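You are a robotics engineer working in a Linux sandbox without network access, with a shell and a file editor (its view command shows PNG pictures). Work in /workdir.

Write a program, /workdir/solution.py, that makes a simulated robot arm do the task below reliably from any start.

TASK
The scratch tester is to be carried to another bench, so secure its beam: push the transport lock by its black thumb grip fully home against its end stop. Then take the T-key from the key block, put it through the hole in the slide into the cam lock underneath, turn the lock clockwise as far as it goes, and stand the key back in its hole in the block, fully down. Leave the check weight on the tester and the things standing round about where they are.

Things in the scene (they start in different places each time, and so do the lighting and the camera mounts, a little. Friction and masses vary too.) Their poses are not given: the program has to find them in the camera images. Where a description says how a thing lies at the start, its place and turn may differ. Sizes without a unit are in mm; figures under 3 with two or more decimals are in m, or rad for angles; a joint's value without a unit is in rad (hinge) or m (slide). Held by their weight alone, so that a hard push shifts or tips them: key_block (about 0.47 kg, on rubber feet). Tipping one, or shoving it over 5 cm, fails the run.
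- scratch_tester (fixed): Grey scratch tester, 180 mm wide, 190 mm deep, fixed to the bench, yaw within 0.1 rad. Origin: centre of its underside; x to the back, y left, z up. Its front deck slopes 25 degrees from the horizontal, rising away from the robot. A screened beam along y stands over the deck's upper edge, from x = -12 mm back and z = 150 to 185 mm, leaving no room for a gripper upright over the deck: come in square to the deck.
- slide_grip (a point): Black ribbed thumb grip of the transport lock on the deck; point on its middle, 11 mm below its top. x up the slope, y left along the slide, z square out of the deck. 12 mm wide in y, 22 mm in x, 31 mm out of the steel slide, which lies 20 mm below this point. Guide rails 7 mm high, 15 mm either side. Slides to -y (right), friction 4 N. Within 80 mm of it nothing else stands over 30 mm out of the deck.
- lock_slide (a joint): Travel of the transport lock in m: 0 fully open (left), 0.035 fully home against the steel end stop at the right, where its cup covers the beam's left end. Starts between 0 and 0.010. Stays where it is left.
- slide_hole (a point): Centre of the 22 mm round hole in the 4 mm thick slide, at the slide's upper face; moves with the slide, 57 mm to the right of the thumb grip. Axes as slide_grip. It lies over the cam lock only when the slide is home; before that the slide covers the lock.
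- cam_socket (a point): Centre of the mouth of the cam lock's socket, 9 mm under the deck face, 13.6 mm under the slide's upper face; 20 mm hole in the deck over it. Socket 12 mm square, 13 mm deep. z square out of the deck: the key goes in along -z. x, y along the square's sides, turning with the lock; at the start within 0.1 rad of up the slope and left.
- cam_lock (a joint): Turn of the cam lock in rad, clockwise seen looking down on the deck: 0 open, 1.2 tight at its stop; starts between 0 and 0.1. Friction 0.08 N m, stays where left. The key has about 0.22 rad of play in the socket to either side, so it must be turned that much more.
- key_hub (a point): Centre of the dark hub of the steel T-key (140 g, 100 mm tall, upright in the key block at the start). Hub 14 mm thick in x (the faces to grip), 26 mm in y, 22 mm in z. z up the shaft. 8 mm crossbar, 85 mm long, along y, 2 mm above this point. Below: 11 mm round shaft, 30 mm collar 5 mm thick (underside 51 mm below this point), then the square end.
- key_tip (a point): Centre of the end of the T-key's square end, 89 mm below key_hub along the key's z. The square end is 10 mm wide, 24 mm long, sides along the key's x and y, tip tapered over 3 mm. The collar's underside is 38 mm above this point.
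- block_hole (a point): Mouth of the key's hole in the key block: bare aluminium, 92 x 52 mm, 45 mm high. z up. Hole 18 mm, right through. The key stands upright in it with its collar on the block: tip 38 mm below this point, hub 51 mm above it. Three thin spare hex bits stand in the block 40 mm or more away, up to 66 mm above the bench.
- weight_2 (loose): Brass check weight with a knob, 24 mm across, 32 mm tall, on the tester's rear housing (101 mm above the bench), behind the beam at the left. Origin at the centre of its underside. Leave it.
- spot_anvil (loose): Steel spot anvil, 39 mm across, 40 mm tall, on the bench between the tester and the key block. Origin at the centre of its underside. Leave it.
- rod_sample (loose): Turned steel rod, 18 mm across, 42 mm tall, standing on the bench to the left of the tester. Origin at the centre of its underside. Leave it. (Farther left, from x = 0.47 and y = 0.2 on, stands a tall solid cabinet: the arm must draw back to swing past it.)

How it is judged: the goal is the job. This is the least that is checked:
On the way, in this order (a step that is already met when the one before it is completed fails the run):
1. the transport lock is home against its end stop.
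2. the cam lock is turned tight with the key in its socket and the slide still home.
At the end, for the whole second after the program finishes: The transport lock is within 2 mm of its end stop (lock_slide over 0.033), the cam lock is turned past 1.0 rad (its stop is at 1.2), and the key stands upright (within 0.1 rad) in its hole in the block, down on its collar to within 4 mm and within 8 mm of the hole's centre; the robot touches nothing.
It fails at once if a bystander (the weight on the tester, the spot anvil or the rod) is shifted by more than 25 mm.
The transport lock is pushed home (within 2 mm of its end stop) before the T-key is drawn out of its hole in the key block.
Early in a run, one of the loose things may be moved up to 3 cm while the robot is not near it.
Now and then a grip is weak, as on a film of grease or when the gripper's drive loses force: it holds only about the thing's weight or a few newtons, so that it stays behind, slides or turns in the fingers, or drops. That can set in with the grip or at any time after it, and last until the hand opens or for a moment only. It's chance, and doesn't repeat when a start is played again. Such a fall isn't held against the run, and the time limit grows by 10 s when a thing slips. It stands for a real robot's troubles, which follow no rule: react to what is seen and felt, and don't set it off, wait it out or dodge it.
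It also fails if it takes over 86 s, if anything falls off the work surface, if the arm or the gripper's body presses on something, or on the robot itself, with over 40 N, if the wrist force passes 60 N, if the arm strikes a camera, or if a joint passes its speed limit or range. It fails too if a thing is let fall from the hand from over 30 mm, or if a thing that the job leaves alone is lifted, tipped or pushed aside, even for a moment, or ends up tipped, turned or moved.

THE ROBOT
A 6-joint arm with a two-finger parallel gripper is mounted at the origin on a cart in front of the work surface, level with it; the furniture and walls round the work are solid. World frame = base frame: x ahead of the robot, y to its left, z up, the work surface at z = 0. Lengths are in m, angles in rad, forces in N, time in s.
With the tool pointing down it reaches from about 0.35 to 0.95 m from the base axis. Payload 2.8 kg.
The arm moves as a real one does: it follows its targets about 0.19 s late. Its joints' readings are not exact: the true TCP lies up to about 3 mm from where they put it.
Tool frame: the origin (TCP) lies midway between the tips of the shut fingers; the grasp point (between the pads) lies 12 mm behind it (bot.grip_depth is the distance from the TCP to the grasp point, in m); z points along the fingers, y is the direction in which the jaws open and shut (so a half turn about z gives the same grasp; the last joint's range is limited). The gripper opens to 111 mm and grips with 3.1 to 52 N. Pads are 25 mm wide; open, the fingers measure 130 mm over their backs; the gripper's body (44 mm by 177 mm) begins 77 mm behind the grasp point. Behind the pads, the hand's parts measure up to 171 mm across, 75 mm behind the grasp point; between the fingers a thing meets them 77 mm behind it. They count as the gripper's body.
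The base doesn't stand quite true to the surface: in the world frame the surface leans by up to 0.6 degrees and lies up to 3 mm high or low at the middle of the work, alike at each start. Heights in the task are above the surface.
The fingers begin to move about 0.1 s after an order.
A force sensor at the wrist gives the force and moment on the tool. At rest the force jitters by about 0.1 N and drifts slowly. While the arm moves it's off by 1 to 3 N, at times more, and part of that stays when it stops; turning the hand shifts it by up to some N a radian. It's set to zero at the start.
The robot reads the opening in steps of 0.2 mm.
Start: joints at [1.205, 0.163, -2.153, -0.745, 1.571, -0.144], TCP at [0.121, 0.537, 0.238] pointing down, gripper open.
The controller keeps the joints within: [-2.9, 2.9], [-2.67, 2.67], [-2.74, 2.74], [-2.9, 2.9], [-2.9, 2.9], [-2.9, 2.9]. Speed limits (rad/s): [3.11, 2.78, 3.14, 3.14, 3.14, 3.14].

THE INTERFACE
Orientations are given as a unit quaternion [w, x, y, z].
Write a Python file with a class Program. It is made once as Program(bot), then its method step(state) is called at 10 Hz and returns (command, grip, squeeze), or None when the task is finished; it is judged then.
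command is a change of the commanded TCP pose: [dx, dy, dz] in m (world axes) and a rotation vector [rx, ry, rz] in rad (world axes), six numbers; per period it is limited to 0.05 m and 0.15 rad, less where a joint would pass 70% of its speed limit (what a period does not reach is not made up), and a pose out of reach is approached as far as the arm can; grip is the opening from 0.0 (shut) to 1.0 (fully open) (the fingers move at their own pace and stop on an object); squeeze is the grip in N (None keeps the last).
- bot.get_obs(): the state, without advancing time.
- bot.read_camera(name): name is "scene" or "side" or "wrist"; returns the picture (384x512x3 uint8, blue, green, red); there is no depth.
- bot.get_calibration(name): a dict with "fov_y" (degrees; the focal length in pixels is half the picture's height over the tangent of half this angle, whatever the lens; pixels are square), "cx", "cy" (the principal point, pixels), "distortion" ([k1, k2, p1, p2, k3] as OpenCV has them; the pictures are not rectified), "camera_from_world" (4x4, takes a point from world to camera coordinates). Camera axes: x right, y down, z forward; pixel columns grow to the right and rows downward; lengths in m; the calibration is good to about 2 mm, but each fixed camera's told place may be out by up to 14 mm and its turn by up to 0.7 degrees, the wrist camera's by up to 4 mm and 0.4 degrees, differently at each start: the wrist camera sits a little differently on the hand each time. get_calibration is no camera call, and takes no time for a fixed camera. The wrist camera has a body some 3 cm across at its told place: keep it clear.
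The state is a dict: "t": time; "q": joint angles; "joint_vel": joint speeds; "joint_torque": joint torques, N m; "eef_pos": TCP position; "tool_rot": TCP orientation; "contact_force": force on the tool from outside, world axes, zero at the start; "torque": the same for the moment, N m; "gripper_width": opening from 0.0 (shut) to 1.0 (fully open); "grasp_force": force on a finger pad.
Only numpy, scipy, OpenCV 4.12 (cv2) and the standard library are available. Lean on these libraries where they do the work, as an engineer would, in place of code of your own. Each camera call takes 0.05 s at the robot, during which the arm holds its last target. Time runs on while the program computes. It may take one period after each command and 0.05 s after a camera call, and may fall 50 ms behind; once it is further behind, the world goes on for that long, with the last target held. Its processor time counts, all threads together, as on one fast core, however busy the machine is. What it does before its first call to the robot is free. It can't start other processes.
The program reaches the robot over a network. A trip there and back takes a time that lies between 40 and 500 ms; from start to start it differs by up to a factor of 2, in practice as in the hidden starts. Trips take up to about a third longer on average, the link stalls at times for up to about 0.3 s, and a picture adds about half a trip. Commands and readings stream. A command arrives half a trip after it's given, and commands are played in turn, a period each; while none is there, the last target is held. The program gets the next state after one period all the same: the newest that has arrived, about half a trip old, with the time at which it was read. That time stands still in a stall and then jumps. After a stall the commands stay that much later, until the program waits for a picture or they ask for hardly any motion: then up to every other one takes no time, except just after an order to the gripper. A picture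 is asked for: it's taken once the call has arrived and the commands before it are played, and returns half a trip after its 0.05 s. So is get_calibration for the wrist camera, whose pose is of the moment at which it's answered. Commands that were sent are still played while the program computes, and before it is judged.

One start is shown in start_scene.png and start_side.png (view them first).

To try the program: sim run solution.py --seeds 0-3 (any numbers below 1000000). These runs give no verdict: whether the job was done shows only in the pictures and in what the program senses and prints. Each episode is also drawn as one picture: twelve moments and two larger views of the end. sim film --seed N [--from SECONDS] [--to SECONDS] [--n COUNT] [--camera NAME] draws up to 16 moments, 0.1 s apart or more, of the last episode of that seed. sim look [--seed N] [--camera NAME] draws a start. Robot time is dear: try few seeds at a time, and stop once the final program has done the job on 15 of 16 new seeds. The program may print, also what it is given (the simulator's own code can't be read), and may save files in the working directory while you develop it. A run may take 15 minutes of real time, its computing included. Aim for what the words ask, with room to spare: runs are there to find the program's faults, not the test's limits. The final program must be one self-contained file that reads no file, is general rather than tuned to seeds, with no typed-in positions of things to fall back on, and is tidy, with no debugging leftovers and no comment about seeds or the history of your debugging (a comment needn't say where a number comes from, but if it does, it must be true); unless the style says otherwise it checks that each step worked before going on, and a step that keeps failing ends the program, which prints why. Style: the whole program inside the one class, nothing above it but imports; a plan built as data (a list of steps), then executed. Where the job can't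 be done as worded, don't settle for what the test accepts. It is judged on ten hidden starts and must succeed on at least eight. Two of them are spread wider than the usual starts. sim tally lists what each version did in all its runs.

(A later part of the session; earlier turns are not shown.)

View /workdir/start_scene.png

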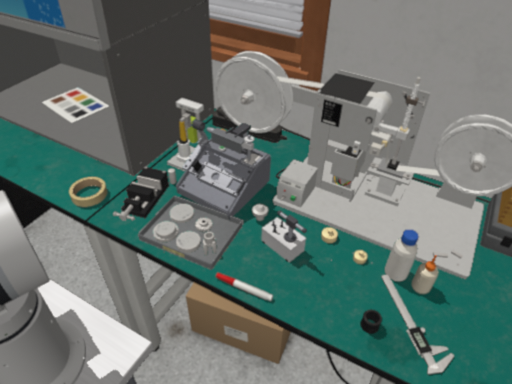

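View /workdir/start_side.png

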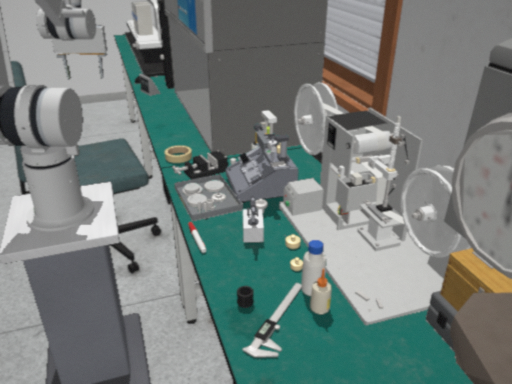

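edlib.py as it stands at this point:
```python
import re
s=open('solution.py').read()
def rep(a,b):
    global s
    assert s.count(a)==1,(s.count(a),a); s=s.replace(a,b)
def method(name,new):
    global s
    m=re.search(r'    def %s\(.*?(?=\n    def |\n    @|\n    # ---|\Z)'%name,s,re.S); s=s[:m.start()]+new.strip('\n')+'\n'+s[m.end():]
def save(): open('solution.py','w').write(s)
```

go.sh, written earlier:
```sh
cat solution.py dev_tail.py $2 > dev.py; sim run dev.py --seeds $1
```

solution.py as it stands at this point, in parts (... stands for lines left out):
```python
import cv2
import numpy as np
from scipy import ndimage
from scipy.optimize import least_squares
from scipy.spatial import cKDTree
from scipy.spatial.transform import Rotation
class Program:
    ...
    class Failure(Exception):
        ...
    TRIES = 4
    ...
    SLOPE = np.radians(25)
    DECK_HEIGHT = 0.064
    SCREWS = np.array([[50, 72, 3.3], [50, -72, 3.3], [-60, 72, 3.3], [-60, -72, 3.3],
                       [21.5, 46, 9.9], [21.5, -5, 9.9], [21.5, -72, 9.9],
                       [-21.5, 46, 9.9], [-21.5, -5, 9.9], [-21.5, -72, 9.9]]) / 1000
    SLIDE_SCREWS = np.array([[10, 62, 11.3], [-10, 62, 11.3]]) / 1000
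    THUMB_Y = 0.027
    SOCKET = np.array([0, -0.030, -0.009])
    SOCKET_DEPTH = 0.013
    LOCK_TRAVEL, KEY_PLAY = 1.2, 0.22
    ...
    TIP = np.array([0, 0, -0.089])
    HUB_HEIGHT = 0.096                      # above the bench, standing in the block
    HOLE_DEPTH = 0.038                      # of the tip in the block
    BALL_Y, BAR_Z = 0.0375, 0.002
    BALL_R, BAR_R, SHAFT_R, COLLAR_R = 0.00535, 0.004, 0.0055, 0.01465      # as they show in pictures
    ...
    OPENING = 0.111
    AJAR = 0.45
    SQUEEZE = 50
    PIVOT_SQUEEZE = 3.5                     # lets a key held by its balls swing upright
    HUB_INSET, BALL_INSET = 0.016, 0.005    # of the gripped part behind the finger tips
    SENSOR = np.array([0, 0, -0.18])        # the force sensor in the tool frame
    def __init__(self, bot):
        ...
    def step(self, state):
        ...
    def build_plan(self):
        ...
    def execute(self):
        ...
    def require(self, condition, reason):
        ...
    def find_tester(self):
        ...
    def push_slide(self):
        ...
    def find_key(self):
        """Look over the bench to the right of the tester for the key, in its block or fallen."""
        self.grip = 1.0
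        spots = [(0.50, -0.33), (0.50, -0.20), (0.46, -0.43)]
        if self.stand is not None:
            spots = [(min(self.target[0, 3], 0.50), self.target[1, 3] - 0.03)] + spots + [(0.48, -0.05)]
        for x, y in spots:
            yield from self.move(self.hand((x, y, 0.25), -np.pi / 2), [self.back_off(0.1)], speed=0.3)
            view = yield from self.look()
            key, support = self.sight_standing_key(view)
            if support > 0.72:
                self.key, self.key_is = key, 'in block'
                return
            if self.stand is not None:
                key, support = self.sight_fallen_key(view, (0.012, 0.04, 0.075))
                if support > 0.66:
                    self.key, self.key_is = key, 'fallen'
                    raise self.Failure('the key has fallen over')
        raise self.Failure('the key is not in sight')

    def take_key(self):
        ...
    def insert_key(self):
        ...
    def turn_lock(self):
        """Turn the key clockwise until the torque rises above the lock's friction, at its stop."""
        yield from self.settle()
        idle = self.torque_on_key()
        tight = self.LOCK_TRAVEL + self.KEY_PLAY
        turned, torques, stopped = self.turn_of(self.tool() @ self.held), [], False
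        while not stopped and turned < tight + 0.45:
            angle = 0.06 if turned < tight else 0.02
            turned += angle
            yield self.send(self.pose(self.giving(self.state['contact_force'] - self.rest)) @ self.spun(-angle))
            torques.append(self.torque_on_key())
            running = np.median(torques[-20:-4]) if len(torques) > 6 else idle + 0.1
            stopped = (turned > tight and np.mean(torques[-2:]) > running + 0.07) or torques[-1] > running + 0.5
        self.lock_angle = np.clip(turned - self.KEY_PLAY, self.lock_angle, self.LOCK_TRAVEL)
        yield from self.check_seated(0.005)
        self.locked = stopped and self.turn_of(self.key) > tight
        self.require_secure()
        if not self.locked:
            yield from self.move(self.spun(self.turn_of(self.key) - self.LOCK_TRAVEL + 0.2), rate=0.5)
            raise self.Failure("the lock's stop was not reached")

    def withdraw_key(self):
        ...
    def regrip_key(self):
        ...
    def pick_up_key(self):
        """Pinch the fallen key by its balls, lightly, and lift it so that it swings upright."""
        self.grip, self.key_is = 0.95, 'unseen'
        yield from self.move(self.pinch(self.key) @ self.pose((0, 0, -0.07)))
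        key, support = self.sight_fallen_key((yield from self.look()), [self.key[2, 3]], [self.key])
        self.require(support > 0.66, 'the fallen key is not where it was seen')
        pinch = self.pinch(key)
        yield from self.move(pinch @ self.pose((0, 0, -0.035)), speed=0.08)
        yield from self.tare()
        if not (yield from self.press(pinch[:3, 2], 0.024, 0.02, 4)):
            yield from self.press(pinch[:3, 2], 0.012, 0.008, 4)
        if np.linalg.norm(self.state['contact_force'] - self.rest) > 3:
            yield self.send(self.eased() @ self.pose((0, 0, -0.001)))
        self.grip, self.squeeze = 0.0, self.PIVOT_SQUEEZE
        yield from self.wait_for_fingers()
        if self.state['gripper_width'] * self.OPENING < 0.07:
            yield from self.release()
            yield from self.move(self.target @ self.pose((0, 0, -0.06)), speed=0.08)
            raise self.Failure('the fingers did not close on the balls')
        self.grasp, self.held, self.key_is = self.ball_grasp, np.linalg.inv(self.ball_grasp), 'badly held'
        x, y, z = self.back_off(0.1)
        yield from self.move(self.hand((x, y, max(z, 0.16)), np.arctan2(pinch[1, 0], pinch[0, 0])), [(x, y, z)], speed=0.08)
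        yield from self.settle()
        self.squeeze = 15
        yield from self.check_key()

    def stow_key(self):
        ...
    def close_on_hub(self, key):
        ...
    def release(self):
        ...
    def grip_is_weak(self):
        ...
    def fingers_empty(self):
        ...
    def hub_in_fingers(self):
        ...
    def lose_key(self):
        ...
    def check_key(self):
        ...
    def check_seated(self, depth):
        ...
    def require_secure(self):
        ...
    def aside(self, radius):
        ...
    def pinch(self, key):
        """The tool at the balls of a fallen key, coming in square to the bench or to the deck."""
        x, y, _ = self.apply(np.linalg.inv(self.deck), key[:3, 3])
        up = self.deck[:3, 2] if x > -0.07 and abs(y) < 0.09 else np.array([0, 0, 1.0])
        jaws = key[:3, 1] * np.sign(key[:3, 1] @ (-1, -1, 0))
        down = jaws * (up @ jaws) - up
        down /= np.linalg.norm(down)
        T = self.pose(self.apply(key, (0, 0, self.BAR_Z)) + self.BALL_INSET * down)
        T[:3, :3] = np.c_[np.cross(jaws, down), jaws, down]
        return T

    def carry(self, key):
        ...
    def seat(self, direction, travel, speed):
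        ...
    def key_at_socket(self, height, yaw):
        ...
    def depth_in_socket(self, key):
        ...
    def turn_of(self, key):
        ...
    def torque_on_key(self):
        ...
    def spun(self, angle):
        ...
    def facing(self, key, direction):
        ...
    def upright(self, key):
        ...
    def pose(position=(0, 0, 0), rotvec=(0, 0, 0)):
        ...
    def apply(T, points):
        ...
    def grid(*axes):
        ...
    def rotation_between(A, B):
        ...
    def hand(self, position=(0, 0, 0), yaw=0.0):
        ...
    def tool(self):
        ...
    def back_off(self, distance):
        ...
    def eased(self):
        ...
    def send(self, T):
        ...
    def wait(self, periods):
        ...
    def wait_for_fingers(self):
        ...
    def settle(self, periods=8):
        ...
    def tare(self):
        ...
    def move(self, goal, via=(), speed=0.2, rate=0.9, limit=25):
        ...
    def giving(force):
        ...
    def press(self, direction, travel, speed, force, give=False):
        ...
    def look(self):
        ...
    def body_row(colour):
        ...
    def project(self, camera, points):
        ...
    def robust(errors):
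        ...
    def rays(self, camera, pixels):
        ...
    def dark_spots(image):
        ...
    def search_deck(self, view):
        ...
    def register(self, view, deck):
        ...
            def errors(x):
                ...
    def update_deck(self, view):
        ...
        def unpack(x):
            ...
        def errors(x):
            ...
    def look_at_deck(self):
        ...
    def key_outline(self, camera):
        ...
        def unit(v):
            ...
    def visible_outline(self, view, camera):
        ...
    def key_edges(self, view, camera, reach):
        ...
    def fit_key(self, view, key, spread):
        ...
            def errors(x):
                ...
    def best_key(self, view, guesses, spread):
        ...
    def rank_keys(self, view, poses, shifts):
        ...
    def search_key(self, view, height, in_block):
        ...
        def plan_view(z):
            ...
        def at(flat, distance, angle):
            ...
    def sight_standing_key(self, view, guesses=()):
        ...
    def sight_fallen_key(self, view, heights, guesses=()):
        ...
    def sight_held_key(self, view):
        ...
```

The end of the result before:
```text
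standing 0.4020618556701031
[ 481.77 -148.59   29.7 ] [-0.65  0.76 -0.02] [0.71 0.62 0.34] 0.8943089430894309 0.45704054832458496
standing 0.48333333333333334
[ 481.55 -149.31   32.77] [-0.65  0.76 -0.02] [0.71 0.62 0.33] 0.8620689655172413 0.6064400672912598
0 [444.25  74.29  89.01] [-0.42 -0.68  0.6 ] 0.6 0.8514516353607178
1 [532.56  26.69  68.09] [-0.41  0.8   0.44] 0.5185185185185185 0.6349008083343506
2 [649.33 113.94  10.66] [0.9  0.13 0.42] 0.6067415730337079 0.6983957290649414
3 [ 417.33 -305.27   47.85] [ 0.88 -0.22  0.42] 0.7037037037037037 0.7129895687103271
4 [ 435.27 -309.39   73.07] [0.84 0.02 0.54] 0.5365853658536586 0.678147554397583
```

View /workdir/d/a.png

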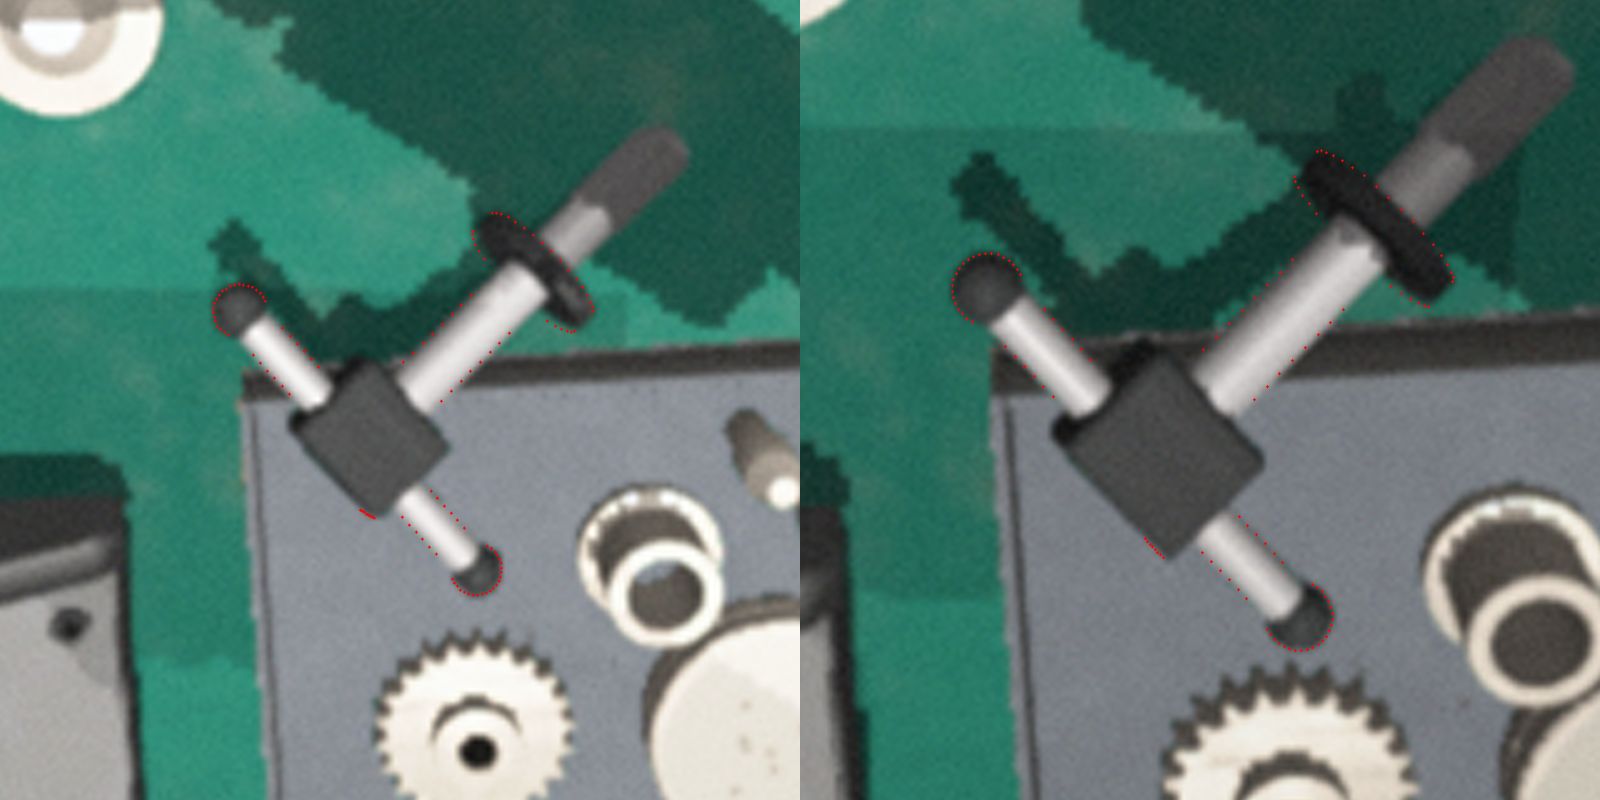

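```bash
cd /workdir; cat > ed5.py <<'E'
from edlib import *
import edlib
edlib.s=edlib.s.replace("support > 0.66","support > 0.72")
rep("self.require(support > 0.72, 'the fallen","self.require(support > 0.66, 'the fallen")
rep("yield from self.press(pinch[:3, 2], 0.012, 0.008, 4)","yield from self.press(pinch[:3, 2], 0.018, 0.01, 4)")
rep("""        self.grip, self.squeeze = 0.0, self.PIVOT_SQUEEZE
""","""        yield from self.settle()
        offset = self.apply(np.linalg.inv(self.tool()), key[:3, 3]) * (1, 0, 1)
        self.grip, self.squeeze = 0.0, self.PIVOT_SQUEEZE
""")
rep("""np.linalg.inv(self.ball_grasp), 'badly held'
""","""np.linalg.inv(self.ball_grasp), 'badly held'
        self.held[:3, 3] = offset
""")
rep("""        down = jaws * (up @ jaws) - up
""","""        if abs(up @ jaws) < 0.15:           # too small a tilt to be sure of
            jaws = jaws - up * (up @ jaws)
            jaws /= np.linalg.norm(jaws)
        down = jaws * (up @ jaws) - up
""")
save()
E
python3 ed5.py
cat > x_regrip.py <<'E'

_Dev=Program
class Program(_Dev):
    n=0
    def require_secure(s):
        s.n+=1
        if s.n in (1,2): s.insecure=True
        super().require_secure()
E
cat > x_drop.py <<'E'

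_Dev=Program
class Program(_Dev):
    k=-1
    def step(s,st):
        r=super().step(st)
        if r is None: return r
        sel=int(s.tag)%2
        if s.k<0 and s.key_is=='held' and s.stand is not None and s.locked==bool(sel) and s.stand[1,3]+.05<st['eef_pos'][1]<s.stand[1,3]+.16 : s.k=0; print('   INJECT drop',st['t'],st['eef_pos'])
        if 0<=s.k<3: s.k+=1; return r[0],.25,r[2]
        return r
E
sh go.sh 9 x_regrip.py; sh go.sh 10-11 x_drop.py
```

```text
seed 9: ran (63.12 s, 0.91 s of it while the program computed)
  peaks (forces smoothed over 0.04 s; joint_speed as a share of its limit): {'wrist_N': 29.91, 'joint_speed': 0.48}
  printed:
       deck n 10 gap 29.4 [619.138 -60.941  61.562] eye [-0.     0.001 -0.   ]
    4.5 s: find tester: done
       deck n 10 gap 29.7 [620.769 -59.17   63.839] eye [-1.196 -1.385 -0.003]
       deck n 8 gap 0.6 [620.993 -58.825  64.557] eye [ 0.345 -1.523 -0.298]
    14.5 s: push slide: done
       standing pic 3 [ 432.7 -417.7   95.2] sup 0.96
    16.9 s: find key: done
       standing pic 4 [ 433.3 -416.7   97.6] sup 0.95
       held pic 5 hub [  0.2   0.5 -16.2] tip [ 0.2  0.2 72.8] sup 1.00 gf 50 depth -88.8 turn 1.28
    23.3 s: take key: done
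       held pic 6 hub [  0.6   0.5 -17.2] tip [ 0.9  0.2 71.8] sup 0.92 gf 50 depth -27.5 turn 0.05
       deck n 9 gap 0.2 [620.958 -58.895  64.681] eye [ 0.473 -1.373 -0.438]
       held pic 7 hub [  0.8   0.5 -17.2] tip [ 0.3  0.1 71.8] sup 0.98 gf 50 depth 13.1 turn 0.05
    31.6 s: insert key: the key is slipping in the fingers
       !! grasp force 36.5 4.8 13.9
       held pic 9 hub [ -2.    0.5 -13.6] tip [-0.9  0.2 75.4] sup 0.96 gf 4 depth 12.4 turn 0.12
    38.2 s: regrip key: done
       held pic 10 hub [ -4.3   0.6 -12.2] tip [-2.   0.2 76.8] sup 0.95 gf 49 depth 13.1 turn 1.66
    42.7 s: turn lock: the key is slipping in the fingers
       held pic 12 hub [  0.5   0.5 -14.9] tip [ 0.2  0.2 74.1] sup 0.97 gf 50 depth 12.5 turn 1.32
    49.5 s: regrip key: done
       held pic 13 hub [  0.5   0.5 -14.7] tip [-0.6  0.1 74.3] sup 0.97 gf 50 depth -29.2 turn 1.20
    51.6 s: withdraw key: done
       held pic 14 hub [  0.1   0.5 -14.4] tip [-1.   0.  74.6] sup 1.00 gf 50 depth -91.1 turn 1.28
       held pic 15 hub [  0.4   0.5 -14.6] tip [-1.5 -0.  74.4] sup 0.99 gf 50 depth -43.8 turn 1.28
       standing pic 16 [ 434.3 -418.    98.7] sup 0.91
    61.8 s: stow key: done
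    The beam is secured and the key is back in its block.
    tag 39712 deck [ 0.621 -0.059  0.065] stand (array([ 0.433, -0.417,  0.098]), np.float64(0.37))
seed 9 drawn, picture: /workdir/pics/film_16_9.png
1 run
seed 10: ran (82.63 s, 1.18 s of it while the program computed)
  peaks (forces smoothed over 0.04 s; joint_speed as a share of its limit): {'wrist_N': 17.9, 'joint_speed': 0.51}
  printed:
       deck n 10 gap 29.3 [616.068 -53.472  60.895] eye [-0. -0. -0.]
    4.4 s: find tester: done
       deck n 10 gap 29.4 [613.258 -54.951  61.135] eye [1.659 1.899 0.013]
       deck n 8 gap 0.9 [613.581 -54.772  61.027] eye [2.383 1.716 0.383]
    14.2 s: push slide: done
       standing pic 3 [ 439.9 -424.1   90.6] sup 0.97
    16.6 s: find key: done
       standing pic 4 [ 440.4 -422.7   93.5] sup 0.98
       held pic 5 hub [  0.3   0.3 -16.4] tip [ 0.6  0.3 72.6] sup 0.95 gf 50 depth -63.5 turn 1.02
    22.9 s: take key: done
       INJECT drop 24.075 [ 0.459 -0.364  0.17 ]
       !! grasp force 24.3 0.0 15.7
    24.8 s: insert key: the key has left the fingers
       standing pic 6 [ 700.1 -108.9   97.4] sup 0.40
       fallen pic 6 (array([ 464.2, -205.1,   25.4]), array([-0.991, -0.126, -0.036]), array([-0.131,  0.958,  0.255])) sup 0.98
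    27.1 s: find key: the key has fallen over
       fallen pic 7 (array([ 463.7, -204.6,   26.4]), array([-0.991, -0.13 , -0.01 ]), array([-0.129,  0.965,  0.23 ])) sup 0.94
       held pic 8 hub [ 0.1  0.3 -8.8] tip [ 3.7 -0.2 80.1] sup 0.77 gf 15 depth -84.5 turn 2.91
    38.3 s: pick up key: done
       held pic 9 hub [-0.3  0.2 -8.4] tip [ 2.5 -0.3 80.6] sup 0.84 gf 15 depth -64.9 turn -2.12
       held pic 10 hub [-0.1  0.4 -8.9] tip [ 2.2 -0.3 80. ] sup 0.78 gf 15 depth -19.0 turn -2.12
       standing pic 11 [ 441.2 -423.3   94.3] sup 0.90
    48.1 s: stow key: done
       standing pic 12 [ 440.1 -423.1   93.6] sup 0.99
       held pic 13 hub [  0.4   0.2 -15.9] tip [ 0.7  0.7 73.1] sup 0.95 gf 50 depth -63.4 turn 1.03
    54.7 s: take key: done
       held pic 14 hub [  0.7   0.2 -16.5] tip [ 0.9  0.8 72.5] sup 0.97 gf 50 depth -27.1 turn 0.05
       deck n 8 gap 0.4 [613.703 -54.847  60.789] eye [2.437 1.846 0.641]
       held pic 15 hub [  0.7   0.3 -16.1] tip [ 0.1  0.8 72.9] sup 0.93 gf 50 depth 13.9 turn 0.05
    63.8 s: insert key: done
       held pic 16 hub [  0.7   0.3 -15.9] tip [ 0.7 -0.3 73.1] sup 0.96 gf 50 depth 11.4 turn 1.71
    68.3 s: turn lock: done
       held pic 17 hub [  0.6   0.3 -15.8] tip [ 1.  -0.2 73.2] sup 0.94 gf 50 depth -27.9 turn 1.20
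    71.0 s: withdraw key: done
       held pic 18 hub [  0.6   0.3 -15.8] tip [ 1.1 -0.2 73.2] sup 0.92 gf 50 depth -66.1 turn 1.03
       held pic 19 hub [  0.7   0.3 -15.9] tip [ 0.5 -0.2 73.1] sup 0.95 gf 50 depth -18.4 turn 1.03
       standing pic 20 [ 440.6 -423.4   93.6] sup 0.99
    81.2 s: stow key: done
    The beam is secured and the key is back in its block.
    tag 41310 deck [ 0.614 -0.055  0.061] stand (array([ 0.44 , -0.423,  0.094]), np.float64(0.51))
seed 11: ran (68.08 s, 2.62 s of it while the program computed)
  peaks (forces smoothed over 0.04 s; joint_speed as a share of its limit): {'wrist_N': 16.96, 'joint_speed': 0.52}
  printed:
       deck n 10 gap 27.2 [579.21  -41.687  59.293] eye [-0. -0.  0.]
    4.4 s: find tester: done
       deck n 10 gap 27.2 [581.048 -44.289  61.756] eye [ 2.39  -1.855 -0.098]
       deck n 8 gap 0.8 [581.757 -44.425  61.391] eye [ 3.342 -0.892  0.494]
    14.8 s: push slide: done
       standing pic 3 [ 408.9 -361.4   92.5] sup 0.95
    17.3 s: find key: done
       standing pic 4 [ 410.1 -361.1   94.3] sup 0.98
       held pic 5 hub [  0.    0.2 -15.5] tip [-0.2 -0.2 73.5] sup 0.92 gf 50 depth -60.1 turn 1.85
    23.6 s: take key: done
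       held pic 6 hub [  0.2   0.1 -15.8] tip [ 0.5 -0.3 73.2] sup 0.95 gf 50 depth -26.8 turn 0.05
       deck n 9 gap 0.4 [581.736 -44.305  61.479] eye [ 3.322 -1.17   0.432]
       held pic 7 hub [  0.    0.1 -15.6] tip [-0.5 -0.2 73.4] sup 0.95 gf 50 depth 14.2 turn 0.05
    32.0 s: insert key: done
       held pic 8 hub [  0.1   0.1 -15.7] tip [-0.5 -1.  73.3] sup 0.95 gf 50 depth 12.1 turn 1.68
    36.8 s: turn lock: done
       held pic 9 hub [  0.1   0.1 -15.8] tip [-0.1 -0.1 73.2] sup 0.95 gf 50 depth -28.4 turn 1.20
    39.4 s: withdraw key: done
       INJECT drop 41.1167 [ 0.456 -0.227  0.185]
       !! grasp force 41.4 0.0 15.7
    41.9 s: stow key: the key has left the fingers
       standing pic 10 [ 420.3 -359.3   88.1] sup 0.49
       fallen pic 10 (array([ 392.5, -379.8,   72.4]), array([-0.901,  0.419,  0.11 ]), array([-0.389, -0.894,  0.22 ])) sup 0.70
       standing pic 11 [ 620.7 -263.6  119.4] sup 0.48
       fallen pic 11 (array([ 391.3, -378.1,   70.6]), array([-0.91 ,  0.414, -0.014]), array([-0.4  , -0.871,  0.285])) sup 0.77
    46.4 s: find key: the key has fallen over
       fallen pic 12 (array([ 392.1, -377.1,   70.1]), array([-0.911,  0.412,  0.002]), array([-0.398, -0.881,  0.255])) sup 0.90
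       held pic 13 hub [  1.    0.1 -11.1] tip [-4.8 -0.7 77.7] sup 0.76 gf 15 depth -92.2 turn -2.78
    57.2 s: pick up key: done
       held pic 14 hub [  1.2   0.1 -11.3] tip [-2.3 -0.3 77.7] sup 0.81 gf 15 depth -64.6 turn -1.30
       held pic 15 hub [  1.2   0.1 -11.3] tip [-2.5 -0.5 77.7] sup 0.84 gf 15 depth -16.4 turn -1.29
       standing pic 16 [ 411.3 -361.9   94.1] sup 1.00
    66.7 s: stow key: done
    The beam is secured and the key is back in its block.
    tag 40081 deck [ 0.582 -0.044  0.061] stand (array([ 0.41 , -0.361,  0.094]), np.float64(-0.4))
seed 10 drawn, picture: /workdir/pics/film_18_10.png
seed 11 drawn, picture: /workdir/pics/film_18_11.png
2 run
```

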